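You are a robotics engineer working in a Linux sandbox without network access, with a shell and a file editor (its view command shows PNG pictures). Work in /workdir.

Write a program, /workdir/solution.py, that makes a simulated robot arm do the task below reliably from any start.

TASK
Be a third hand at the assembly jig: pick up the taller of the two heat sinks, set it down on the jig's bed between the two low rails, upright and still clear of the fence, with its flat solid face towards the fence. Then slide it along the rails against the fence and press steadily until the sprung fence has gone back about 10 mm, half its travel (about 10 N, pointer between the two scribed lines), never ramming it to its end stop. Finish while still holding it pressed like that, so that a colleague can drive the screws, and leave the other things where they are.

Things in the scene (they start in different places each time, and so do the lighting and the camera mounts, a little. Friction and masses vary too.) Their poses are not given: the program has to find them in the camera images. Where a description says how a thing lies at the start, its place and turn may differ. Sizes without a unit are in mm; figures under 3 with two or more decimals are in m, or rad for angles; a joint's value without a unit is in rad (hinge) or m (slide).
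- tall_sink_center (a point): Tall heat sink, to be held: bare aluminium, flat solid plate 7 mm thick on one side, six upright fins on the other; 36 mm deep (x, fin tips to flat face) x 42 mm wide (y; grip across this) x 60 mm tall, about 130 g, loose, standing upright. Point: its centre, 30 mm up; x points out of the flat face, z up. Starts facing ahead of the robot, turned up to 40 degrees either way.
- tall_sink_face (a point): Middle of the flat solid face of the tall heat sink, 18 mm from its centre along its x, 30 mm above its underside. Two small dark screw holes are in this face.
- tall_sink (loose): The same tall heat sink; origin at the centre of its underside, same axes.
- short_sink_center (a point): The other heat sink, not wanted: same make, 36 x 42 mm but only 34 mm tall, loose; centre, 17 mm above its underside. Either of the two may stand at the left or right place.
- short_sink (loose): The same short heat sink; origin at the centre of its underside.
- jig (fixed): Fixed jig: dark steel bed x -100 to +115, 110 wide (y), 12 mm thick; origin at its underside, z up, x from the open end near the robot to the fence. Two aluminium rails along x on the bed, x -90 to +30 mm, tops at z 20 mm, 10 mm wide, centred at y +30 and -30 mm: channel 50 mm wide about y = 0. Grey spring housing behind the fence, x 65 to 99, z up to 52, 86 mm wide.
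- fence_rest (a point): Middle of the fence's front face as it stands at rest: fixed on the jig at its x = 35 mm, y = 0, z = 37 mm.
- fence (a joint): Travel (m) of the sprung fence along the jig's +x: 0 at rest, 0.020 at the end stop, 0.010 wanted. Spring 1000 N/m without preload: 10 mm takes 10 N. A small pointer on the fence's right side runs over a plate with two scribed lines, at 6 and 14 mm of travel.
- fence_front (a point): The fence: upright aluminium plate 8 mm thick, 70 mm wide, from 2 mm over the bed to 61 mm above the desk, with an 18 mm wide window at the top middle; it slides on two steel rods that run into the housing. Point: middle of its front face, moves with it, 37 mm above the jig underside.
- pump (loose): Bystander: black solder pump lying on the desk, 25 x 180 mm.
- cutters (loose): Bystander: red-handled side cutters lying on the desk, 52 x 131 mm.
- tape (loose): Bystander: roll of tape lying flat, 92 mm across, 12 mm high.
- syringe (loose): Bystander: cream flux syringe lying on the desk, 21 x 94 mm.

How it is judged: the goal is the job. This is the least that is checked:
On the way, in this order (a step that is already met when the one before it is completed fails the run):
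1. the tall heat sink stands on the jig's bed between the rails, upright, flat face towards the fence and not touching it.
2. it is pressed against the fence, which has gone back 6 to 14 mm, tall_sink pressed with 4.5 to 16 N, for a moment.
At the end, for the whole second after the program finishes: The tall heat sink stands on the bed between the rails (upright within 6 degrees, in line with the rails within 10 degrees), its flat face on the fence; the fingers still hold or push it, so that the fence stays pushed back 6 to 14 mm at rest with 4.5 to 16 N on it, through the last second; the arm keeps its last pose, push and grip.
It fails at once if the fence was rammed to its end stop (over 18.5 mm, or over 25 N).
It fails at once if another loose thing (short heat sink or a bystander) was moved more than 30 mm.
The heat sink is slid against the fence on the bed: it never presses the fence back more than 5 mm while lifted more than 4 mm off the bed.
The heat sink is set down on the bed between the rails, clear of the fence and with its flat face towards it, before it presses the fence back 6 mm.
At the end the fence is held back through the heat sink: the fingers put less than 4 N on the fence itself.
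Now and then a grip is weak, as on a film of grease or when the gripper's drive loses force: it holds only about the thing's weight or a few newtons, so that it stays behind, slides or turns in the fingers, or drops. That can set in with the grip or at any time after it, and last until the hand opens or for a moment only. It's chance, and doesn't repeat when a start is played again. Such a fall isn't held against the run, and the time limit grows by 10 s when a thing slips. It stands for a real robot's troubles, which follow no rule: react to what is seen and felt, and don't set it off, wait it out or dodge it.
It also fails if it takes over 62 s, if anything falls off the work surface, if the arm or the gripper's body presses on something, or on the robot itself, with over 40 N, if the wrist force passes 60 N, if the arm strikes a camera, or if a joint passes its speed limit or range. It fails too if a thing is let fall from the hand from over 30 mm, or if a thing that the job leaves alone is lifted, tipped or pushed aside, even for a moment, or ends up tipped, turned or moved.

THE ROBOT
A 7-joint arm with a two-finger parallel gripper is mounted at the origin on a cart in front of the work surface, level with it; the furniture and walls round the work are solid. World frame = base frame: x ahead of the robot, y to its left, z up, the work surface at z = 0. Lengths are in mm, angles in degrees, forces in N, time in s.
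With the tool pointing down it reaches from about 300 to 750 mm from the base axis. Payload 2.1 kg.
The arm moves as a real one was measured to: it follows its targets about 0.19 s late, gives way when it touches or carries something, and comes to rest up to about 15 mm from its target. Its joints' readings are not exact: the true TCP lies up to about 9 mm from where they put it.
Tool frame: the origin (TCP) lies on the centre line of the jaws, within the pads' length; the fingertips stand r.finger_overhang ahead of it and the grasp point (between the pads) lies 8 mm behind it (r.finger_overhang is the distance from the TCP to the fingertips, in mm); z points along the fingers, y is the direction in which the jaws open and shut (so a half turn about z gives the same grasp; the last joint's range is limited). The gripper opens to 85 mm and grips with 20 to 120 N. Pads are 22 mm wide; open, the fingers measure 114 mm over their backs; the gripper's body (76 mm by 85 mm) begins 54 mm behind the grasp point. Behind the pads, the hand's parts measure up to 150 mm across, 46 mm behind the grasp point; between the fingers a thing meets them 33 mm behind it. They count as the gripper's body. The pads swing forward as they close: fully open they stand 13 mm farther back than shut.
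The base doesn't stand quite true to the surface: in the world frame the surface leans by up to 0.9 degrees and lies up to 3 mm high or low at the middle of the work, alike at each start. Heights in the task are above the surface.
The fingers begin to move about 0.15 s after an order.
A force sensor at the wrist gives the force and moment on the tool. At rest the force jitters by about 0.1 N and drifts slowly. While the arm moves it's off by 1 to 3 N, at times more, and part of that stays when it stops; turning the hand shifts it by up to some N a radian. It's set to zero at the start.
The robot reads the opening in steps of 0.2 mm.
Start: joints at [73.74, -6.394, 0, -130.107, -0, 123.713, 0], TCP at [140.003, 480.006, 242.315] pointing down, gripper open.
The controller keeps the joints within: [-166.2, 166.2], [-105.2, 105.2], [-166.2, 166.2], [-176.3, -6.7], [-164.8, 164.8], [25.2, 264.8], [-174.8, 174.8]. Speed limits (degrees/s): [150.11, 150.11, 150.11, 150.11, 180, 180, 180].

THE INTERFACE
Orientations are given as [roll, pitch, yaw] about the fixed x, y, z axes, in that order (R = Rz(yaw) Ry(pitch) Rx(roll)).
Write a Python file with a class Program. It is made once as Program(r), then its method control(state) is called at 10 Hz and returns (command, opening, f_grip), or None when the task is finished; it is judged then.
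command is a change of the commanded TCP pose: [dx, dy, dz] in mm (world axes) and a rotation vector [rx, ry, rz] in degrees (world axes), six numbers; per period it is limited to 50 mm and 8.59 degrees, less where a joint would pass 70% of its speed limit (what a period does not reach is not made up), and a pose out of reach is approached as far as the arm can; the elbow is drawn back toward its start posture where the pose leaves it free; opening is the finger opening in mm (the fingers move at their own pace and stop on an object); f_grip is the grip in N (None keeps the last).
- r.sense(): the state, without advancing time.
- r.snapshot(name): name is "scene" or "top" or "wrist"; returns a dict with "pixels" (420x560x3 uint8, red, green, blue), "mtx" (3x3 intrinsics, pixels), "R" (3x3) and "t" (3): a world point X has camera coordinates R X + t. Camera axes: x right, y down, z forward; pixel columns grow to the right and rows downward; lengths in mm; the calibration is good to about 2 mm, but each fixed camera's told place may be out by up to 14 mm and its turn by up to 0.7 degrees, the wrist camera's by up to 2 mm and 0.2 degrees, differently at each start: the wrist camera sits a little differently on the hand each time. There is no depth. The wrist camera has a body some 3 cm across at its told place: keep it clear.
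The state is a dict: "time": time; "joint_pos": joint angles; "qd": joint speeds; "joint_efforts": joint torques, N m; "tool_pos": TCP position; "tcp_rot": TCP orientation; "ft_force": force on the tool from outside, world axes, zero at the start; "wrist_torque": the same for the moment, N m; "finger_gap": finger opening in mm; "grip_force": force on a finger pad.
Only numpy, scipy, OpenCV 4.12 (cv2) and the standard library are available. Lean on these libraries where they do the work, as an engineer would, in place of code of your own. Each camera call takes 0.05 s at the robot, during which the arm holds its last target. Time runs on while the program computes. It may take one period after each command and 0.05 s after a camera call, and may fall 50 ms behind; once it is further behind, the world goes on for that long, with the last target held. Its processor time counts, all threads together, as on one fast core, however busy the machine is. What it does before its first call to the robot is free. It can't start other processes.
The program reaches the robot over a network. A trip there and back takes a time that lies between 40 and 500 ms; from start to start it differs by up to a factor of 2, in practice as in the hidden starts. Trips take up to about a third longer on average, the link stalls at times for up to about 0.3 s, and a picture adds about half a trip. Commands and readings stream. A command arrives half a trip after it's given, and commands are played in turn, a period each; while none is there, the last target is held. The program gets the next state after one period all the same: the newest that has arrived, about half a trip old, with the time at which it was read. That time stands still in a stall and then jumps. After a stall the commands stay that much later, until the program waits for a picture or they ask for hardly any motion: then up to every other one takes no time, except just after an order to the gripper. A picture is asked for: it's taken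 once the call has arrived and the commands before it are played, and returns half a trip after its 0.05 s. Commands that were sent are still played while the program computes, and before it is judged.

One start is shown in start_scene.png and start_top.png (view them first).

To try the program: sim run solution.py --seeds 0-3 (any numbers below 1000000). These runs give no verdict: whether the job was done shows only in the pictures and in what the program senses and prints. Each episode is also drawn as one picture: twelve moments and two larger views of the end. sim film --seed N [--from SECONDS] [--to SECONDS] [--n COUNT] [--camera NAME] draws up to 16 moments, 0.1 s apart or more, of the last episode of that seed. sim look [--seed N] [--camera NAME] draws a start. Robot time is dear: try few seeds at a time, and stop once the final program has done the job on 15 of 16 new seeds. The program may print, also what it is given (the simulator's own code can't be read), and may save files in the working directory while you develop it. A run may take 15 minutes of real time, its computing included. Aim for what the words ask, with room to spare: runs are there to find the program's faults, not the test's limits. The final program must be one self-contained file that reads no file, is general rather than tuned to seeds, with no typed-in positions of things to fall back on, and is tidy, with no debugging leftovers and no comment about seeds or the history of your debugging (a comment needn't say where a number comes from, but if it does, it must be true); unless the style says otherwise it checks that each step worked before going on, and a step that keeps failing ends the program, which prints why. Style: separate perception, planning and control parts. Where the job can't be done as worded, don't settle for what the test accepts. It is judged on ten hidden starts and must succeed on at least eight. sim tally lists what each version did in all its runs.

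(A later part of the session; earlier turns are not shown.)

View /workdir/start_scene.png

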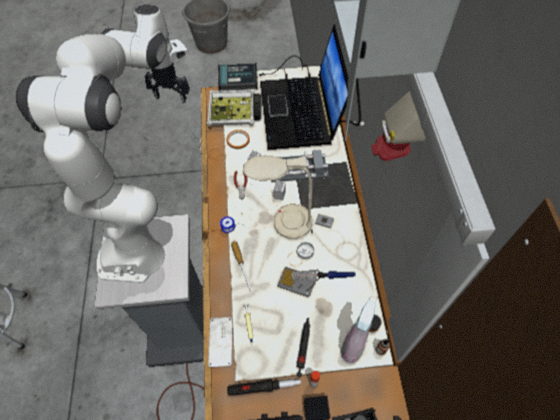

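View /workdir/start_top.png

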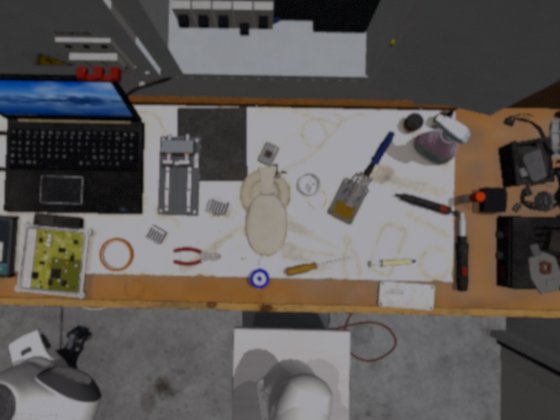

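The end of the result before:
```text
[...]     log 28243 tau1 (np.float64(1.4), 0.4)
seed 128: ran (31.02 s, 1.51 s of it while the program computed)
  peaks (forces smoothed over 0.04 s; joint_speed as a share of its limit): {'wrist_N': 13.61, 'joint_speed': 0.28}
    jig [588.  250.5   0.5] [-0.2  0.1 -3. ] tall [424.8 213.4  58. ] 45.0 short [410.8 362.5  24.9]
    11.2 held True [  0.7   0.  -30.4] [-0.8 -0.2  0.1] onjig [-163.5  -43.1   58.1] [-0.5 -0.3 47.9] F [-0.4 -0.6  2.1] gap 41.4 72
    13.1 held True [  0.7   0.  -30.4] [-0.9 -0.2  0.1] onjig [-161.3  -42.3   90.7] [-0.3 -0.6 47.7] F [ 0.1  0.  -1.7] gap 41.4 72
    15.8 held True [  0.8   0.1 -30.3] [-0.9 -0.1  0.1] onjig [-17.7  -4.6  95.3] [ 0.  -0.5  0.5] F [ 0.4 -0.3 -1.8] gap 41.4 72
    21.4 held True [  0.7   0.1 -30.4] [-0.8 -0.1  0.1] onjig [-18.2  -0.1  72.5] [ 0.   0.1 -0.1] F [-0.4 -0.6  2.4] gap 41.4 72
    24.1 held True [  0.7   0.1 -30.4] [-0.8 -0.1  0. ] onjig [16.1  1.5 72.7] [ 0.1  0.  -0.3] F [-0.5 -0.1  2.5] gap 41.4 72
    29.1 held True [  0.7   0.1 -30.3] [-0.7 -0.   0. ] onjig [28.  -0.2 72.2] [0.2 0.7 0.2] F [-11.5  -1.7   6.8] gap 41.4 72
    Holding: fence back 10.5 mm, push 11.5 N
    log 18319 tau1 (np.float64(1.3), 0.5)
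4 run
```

```bash
cd /workdir; python3 - <<'E'
import ast,re
s=open('solution.py').read();t=ast.parse(s)
names=[n.name for n in ast.walk(t) if isinstance(n,(ast.FunctionDef,ast.ClassDef))]+re.findall(r'\b[A-Z][A-Z_]{2,}\b',s)
print('used once:',{n for n in names if len(re.findall(r'\b'+n+r'\b',s))<2}, max(map(len,s.split('\n'))), len(s.split('\n')))
E
sed -n '1,50p;278,345p' solution.py; sim run solution.py --seeds 2000-2007 | grep -v "drawn\|printed"| cut -c1-170
```

```text
used once: {'Program', 'WARP_INVERSE_MAP', 'TM_CCORR', 'BORDER_REPLICATE'} 107 817
"""Set the tall heat sink on the jig, slide it against the sprung fence and hold it there.

Perception fits edge models of the sinks and the jig to wrist pictures. Planning turns those
poses into hand poses. Control moves the arm, checks each step and grips again after a slip.
"""
from collections import deque

import cv2
import numpy as np
from scipy.optimize import least_squares
from scipy.spatial.transform import Rotation

cv2.setNumThreads(1)

# ---------------------------------------------------------------- geometry (mm, degrees)

SINK_DEPTH, SINK_WIDTH, SINK_PLATE, FIN = 36.0, 42.0, 7.0, 2.6
TALL, SHORT = 60.0, 34.0
MID_HEIGHT = (TALL + SHORT) / 2
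FIN_PITCH = (SINK_WIDTH - FIN) / 5
BED_TOP, RAIL_TOP, FENCE_REST = 12.0, 20.0, 35.0
SINK_AREA = ((280, 560), (100, 480))    # x and y ranges of the bench that are searched
JIG_AREA = ((440, 740), (130, 470))


def pose(xyz=(0, 0, 0), roll=0.0, pitch=0.0, yaw=0.0):
    T = np.eye(4)
    T[:3, :3] = Rotation.from_euler("xyz", [roll, pitch, yaw], degrees=True).as_matrix()
    T[:3, 3] = xyz
    return T


def inv(T):
    return np.linalg.inv(T)


def apply(T, points):
    return np.asarray(points, float) @ T[:3, :3].T + T[:3, 3]


def angles(T):
    return Rotation.from_matrix(T[:3, :3]).as_euler("xyz", degrees=True)


def tilt(T):
    return np.degrees(np.arccos(np.clip(T[2, 2], -1, 1)))


# ---------------------------------------------------------------- perception

        # A comb also matches one fin to either side, but less well.
        rivals = [refine(view, SINK_EDGES, top @ pose((0, y, 0)), np.full(6, 2.0), (3, 2))
                  for y in (-FIN_PITCH, FIN_PITCH)]
        top, seen = max([(top, seen)] + rivals, key=lambda fit: fit[1])
        if seen > 0.6:
            return top
    return None


# ---------------------------------------------------------------- planning

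HAND_DOWN = pose(roll=180)
SURVEY_POSES = [pose(p) @ HAND_DOWN for p in ((455, 290, 250), (500, 340, 230), (420, 260, 220))]
WRIST = 269.0           # from the TCP back to the wrist, which moves level with the desk lamp's head
WRIST_LIMIT = ((330, 470, 520, 600), (160, 230, 228, 200))  # x, least y: the wrist clears the lamp
FROM_LAMP = np.array([-0.45, 0.89, 0.0])
GRIP_DEPTH = 30.0       # of the TCP below a sink's top
LOOK_HEIGHT = 38.0      # of the TCP above it, for a close look
FINGER_BACK = 14.5      # from a pad's face to the back of its finger
ON_JIG = 70.0           # a sink this near the jig's origin is over the rails
SET_DOWN_X = -20.0      # sink centre on the jig: well inside the rails, 37 mm short of the fence
TOUCH_X = FENCE_REST - SINK_DEPTH / 2
WANTED_TRAVEL = 10.0


def level(T):
    """The same place and heading, without tilt."""
    return pose(T[:3, 3], yaw=angles(T)[2])


def at_height(T, z):
    return pose((0, 0, z - T[2, 3])) @ T


def distance(a, b):
    """Distance of two poses across the bench."""
    return np.linalg.norm((a - b)[:2, 3])


def clear_of_lamp(hand, pivot=0.0):
    """Lean a hand, about a point `pivot` behind its TCP, until the wrist clears the lamp."""
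    for _ in range(3):
        (x, y, _), centre = apply(hand, [(0, 0, -WRIST), (0, 0, -pivot)])
        shortfall = (np.interp(x, *WRIST_LIMIT) - y) * FROM_LAMP[1]
        if shortfall < 0.5:
            break
        lean = np.eye(4)
        lean[:3, :3] = Rotation.from_rotvec(np.cross([0, 0, 1], FROM_LAMP) * shortfall / WRIST).as_matrix()
        hand = pose(centre) @ lean @ pose(-centre) @ hand
    return hand


def backed(hand, length):
    """The hand drawn back along its fingers."""
    return hand @ pose((0, 0, -length))


def outline(top):
    """Points all over a sink's top."""
    x, y = np.meshgrid(np.linspace(-0.5, 0.5, 13) * SINK_DEPTH, np.linspace(-0.5, 0.5, 13) * SINK_WIDTH)
    return apply(top, np.c_[x.ravel(), y.ravel(), 0 * x.ravel()])


def plan_grasp(top, short):
    """Hand pose and opening for a grip across the sink's width that spares the short sink."""
    room = np.inf
    if short is not None:
        points = apply(inv(top), outline(short))
seed 2000: ran (28.5 s, 0.79 s of it while the program computed)
  peaks (forces smoothed over 0.04 s; joint_speed as a share of its limit): {'wrist_N': 14.37, 'joint_speed': 0.2}
    Holding: fence back 10.6 mm, push 11.8 N
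seed 2001: ran (28.99 s, 1.15 s of it while the program computed)
  peaks (forces smoothed over 0.04 s; joint_speed as a share of its limit): {'wrist_N': 11.58, 'joint_speed': 0.19}
    Holding: fence back 9.0 mm, push 9.7 N
seed 2002: ran (30.83 s, 0.84 s of it while the program computed)
  peaks (forces smoothed over 0.04 s; joint_speed as a share of its limit): {'wrist_N': 12.98, 'joint_speed': 0.24}
    Holding: fence back 10.3 mm, push 11.1 N
seed 2003: ran (30.64 s, 1.0 s of it while the program computed)
  peaks (forces smoothed over 0.04 s; joint_speed as a share of its limit): {'wrist_N': 13.4, 'joint_speed': 0.18}
    Holding: fence back 10.4 mm, push 11.4 N
seed 2004: ran (29.45 s, 0.97 s of it while the program computed)
  peaks (forces smoothed over 0.04 s; joint_speed as a share of its limit): {'wrist_N': 13.59, 'joint_speed': 0.15}
    Holding: fence back 10.6 mm, push 11.5 N
seed 2005: ran (49.73 s, 1.29 s of it while the program computed)
  peaks (forces smoothed over 0.04 s; joint_speed as a share of its limit): {'wrist_N': 13.08, 'joint_speed': 0.2}
    Gripping again: the sink has moved in the fingers
    Gripping again: the grip is weak
    Holding: fence back 10.4 mm, push 11.2 N
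seed 2006: ran (29.5 s, 1.07 s of it while the program computed)
  peaks (forces smoothed over 0.04 s; joint_speed as a share of its limit): {'wrist_N': 12.96, 'joint_speed': 0.19}
    Holding: fence back 9.9 mm, push 11.1 N
seed 2007: ran (29.82 s, 1.06 s of it while the program computed)
  peaks (forces smoothed over 0.04 s; joint_speed as a share of its limit): {'wrist_N': 13.02, 'joint_speed': 0.24}
    Holding: fence back 9.9 mm, push 11.4 N
8 run
```

```bash
cd /workdir; sim run solution.py --seeds 2008-2015 | grep -v "drawn\|printed"| cut -c1-170; sim tally | tail -4; python3 - <<'E'
import cv2,numpy as np,glob
W=[]
for s in range(2000,2016):
    im=cv2.imread(glob.glob(f'pics/film_*_{s}.png')[0]); w=cv2.resize(im[675:,:600],(480,360),interpolation=cv2.INTER_AREA)
    cv2.putText(w,str(s),(380,25),0,.8,(0,0,255),2); W.append(w)
cv2.imwrite('a.png',np.vstack([np.hstack(W[i:i+4]) for i in range(0,16,4)]))
E
sim film --seed 2005 --from 10 --to 40 --n 16 --camera wrist; cp $(ls -t pics/part*2005.png | head -1) b.png
```

View /workdir/a.png

View /workdir/b.png

```text
seed 2008: ran (28.8 s, 1.1 s of it while the program computed)
  peaks (forces smoothed over 0.04 s; joint_speed as a share of its limit): {'wrist_N': 10.62, 'joint_speed': 0.17}
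    Holding: fence back 9.1 mm, push 9.5 N
seed 2009: ran (30.63 s, 0.95 s of it while the program computed)
  peaks (forces smoothed over 0.04 s; joint_speed as a share of its limit): {'wrist_N': 13.55, 'joint_speed': 0.13}
    Holding: fence back 10.3 mm, push 11.8 N
seed 2010: ran (28.87 s, 1.23 s of it while the program computed)
  peaks (forces smoothed over 0.04 s; joint_speed as a share of its limit): {'wrist_N': 11.98, 'joint_speed': 0.28}
    Holding: fence back 9.8 mm, push 10.7 N
seed 2011: ran (28.73 s, 1.01 s of it while the program computed)
  peaks (forces smoothed over 0.04 s; joint_speed as a share of its limit): {'wrist_N': 12.7, 'joint_speed': 0.28}
    Holding: fence back 9.7 mm, push 10.6 N
seed 2012: ran (37.94 s, 0.89 s of it while the program computed)
  peaks (forces smoothed over 0.04 s; joint_speed as a share of its limit): {'wrist_N': 10.4, 'joint_speed': 0.13}
    Gripping again: the grip is weak
    Holding: fence back 9.1 mm, push 9.5 N
seed 2013: ran (47.97 s, 1.46 s of it while the program computed)
  peaks (forces smoothed over 0.04 s; joint_speed as a share of its limit): {'wrist_N': 13.52, 'joint_speed': 0.16}
    Gripping again: the grip is weak
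    Gripping again: the grip is weak
    Holding: fence back 10.3 mm, push 11.3 N
seed 2014: ran (28.91 s, 1.02 s of it while the program computed)
  peaks (forces smoothed over 0.04 s; joint_speed as a share of its limit): {'wrist_N': 11.16, 'joint_speed': 0.17}
    Holding: fence back 9.7 mm, push 9.9 N
seed 2015: ran (28.52 s, 1.02 s of it while the program computed)
  peaks (forces smoothed over 0.04 s; joint_speed as a share of its limit): {'wrist_N': 13.52, 'joint_speed': 0.3}
    Holding: fence back 10.1 mm, push 11.6 N
8 run
version 11, dbg.py: 1 runs, on seeds 1007; peak wrist force 15 N, highest fall 0 mm, largest shift of a thing to be left alone 0 mm
version 12, dbg.py: 5 runs, on seeds 117,127,140,142,1007; peak wrist force 13 N, highest fall 0 mm, largest shift of a thing to be left alone 0 mm
version 13, dbg.py: 4 runs, on seeds 104,112,127-128; peak wrist force 14 N, highest fall 0 mm, largest shift of a thing to be left alone 0 mm
version 14, solution.py as it stands: 16 runs, on seeds 2000-2015; peak wrist force 14 N, highest fall 0 mm, largest shift of a thing to be left alone 0 mm
picture: /workdir/pics/part_20_2005.png
```

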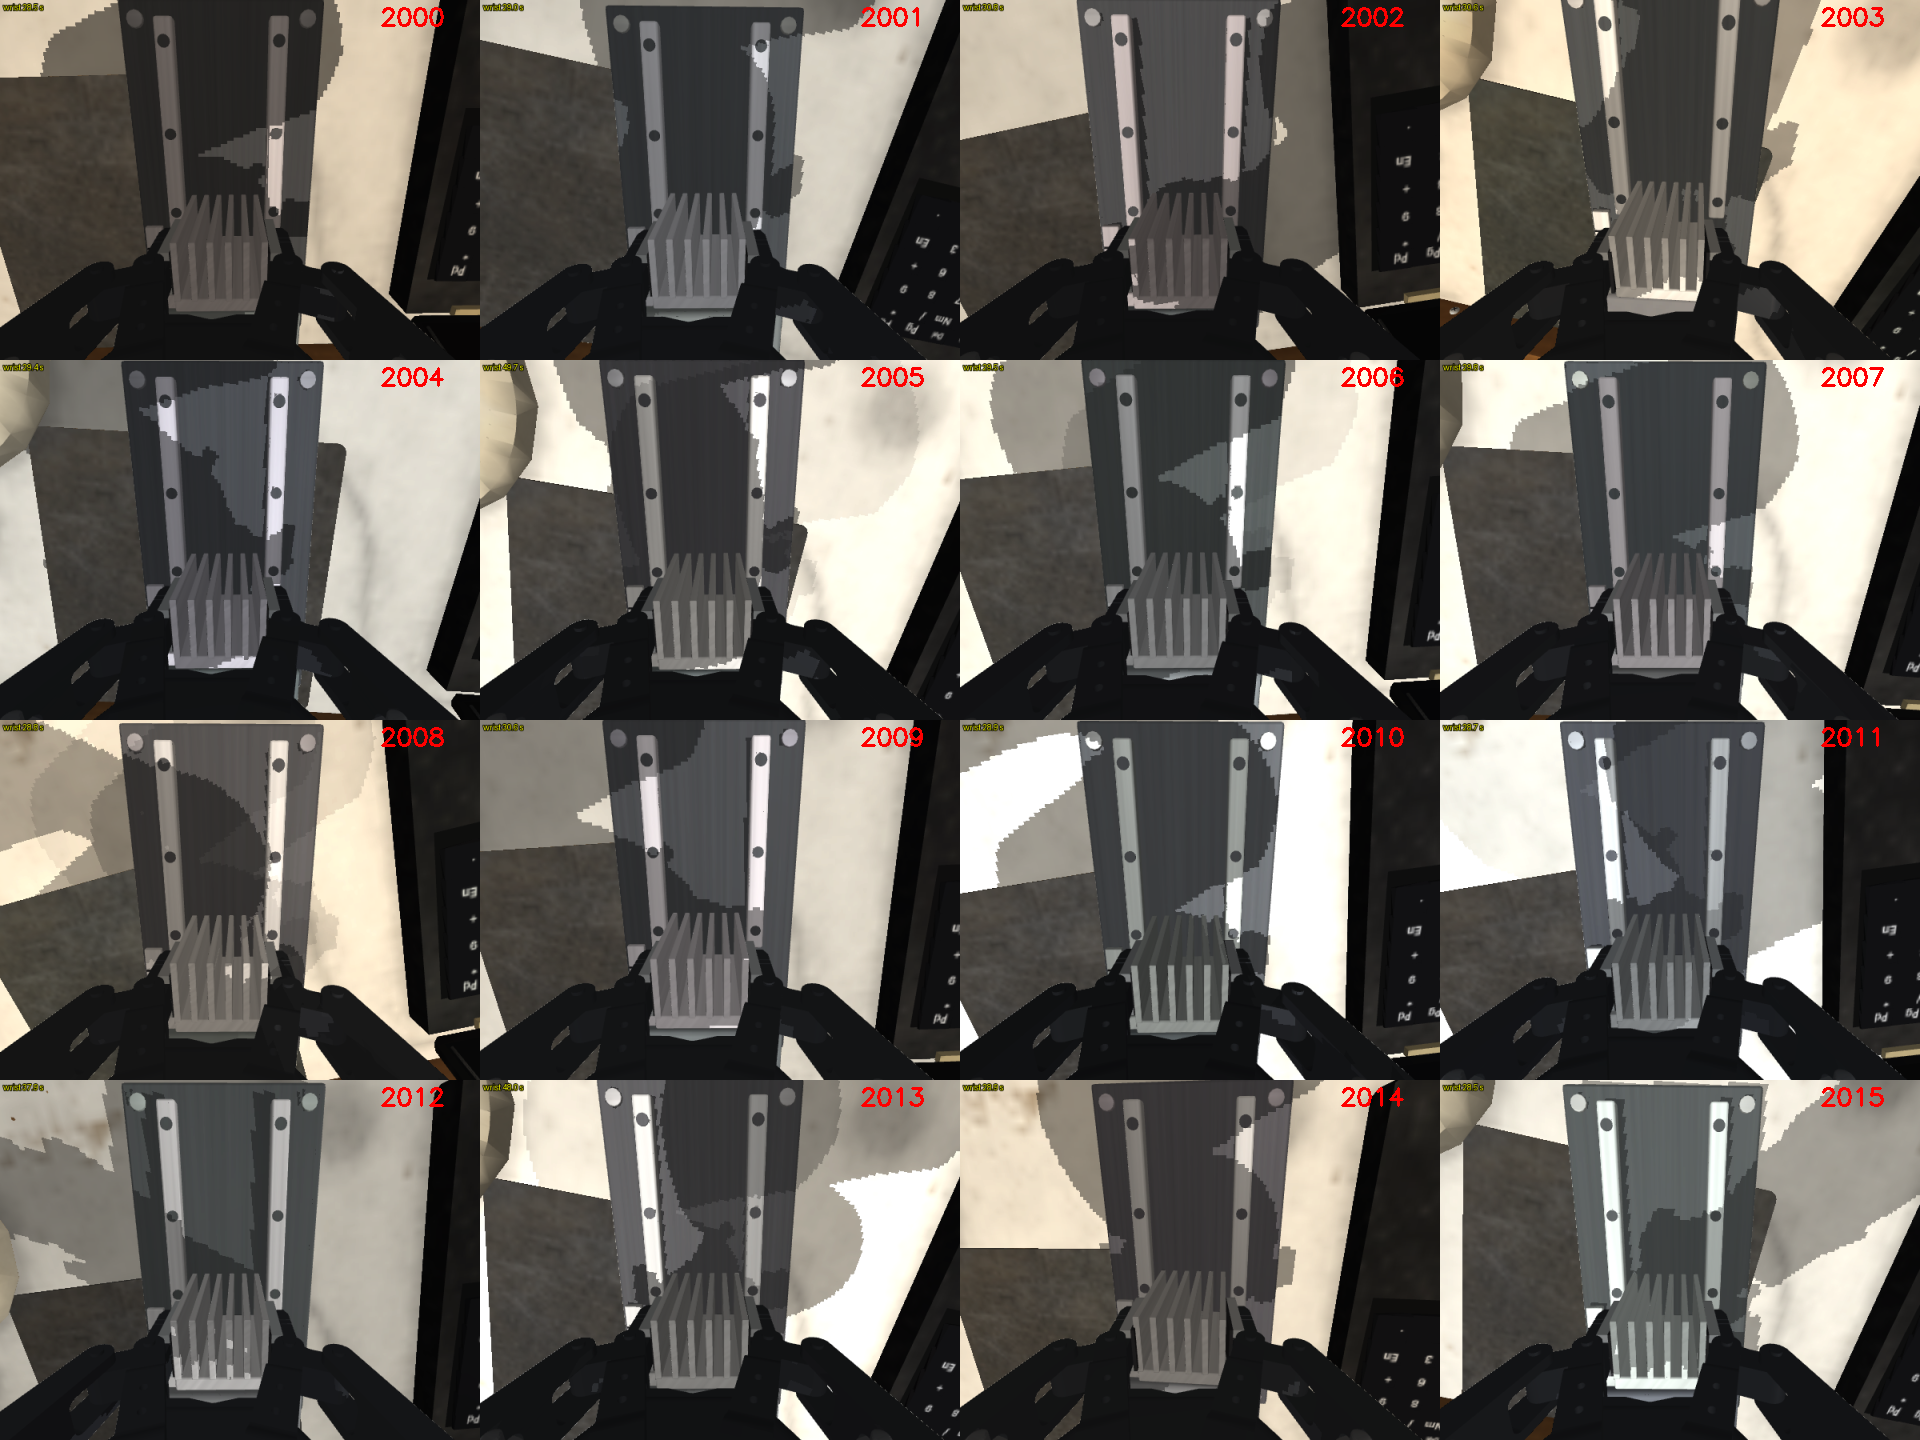

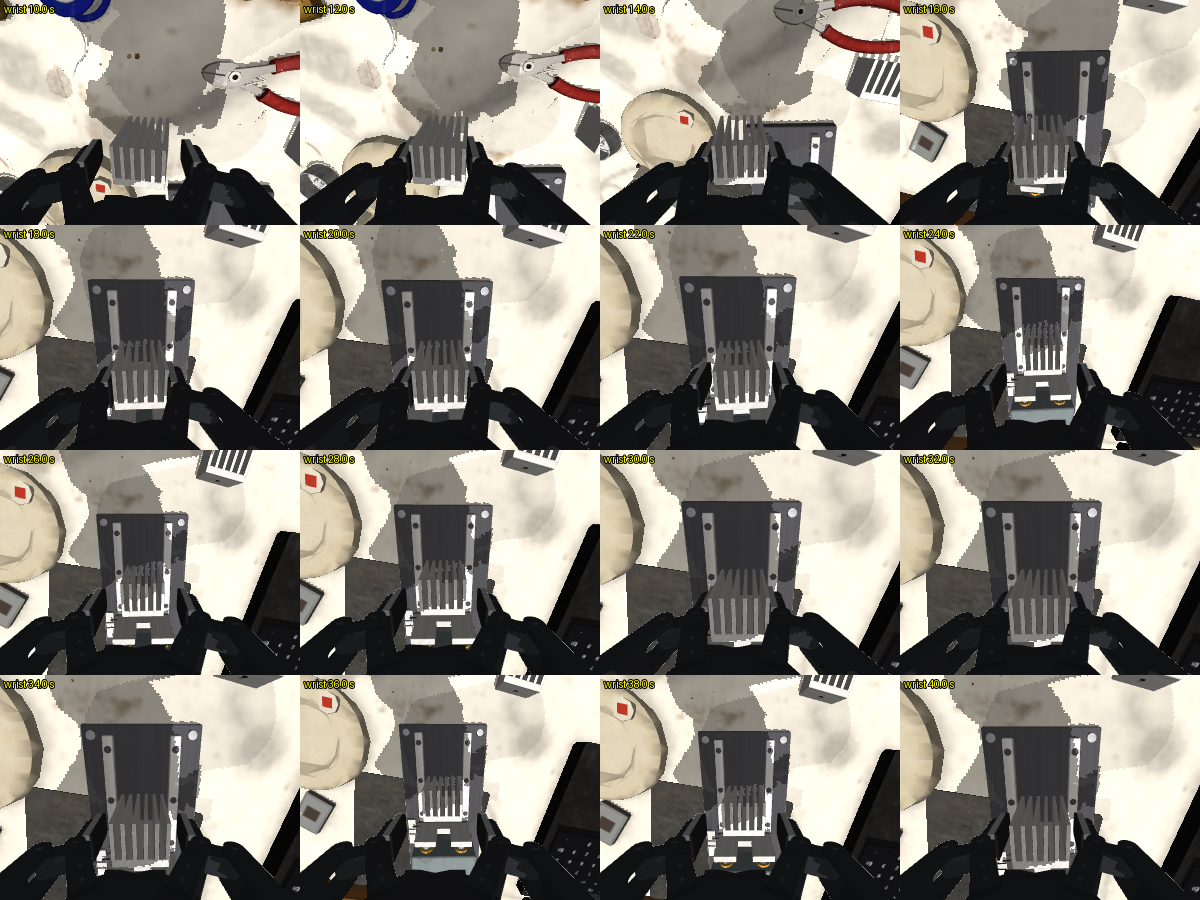

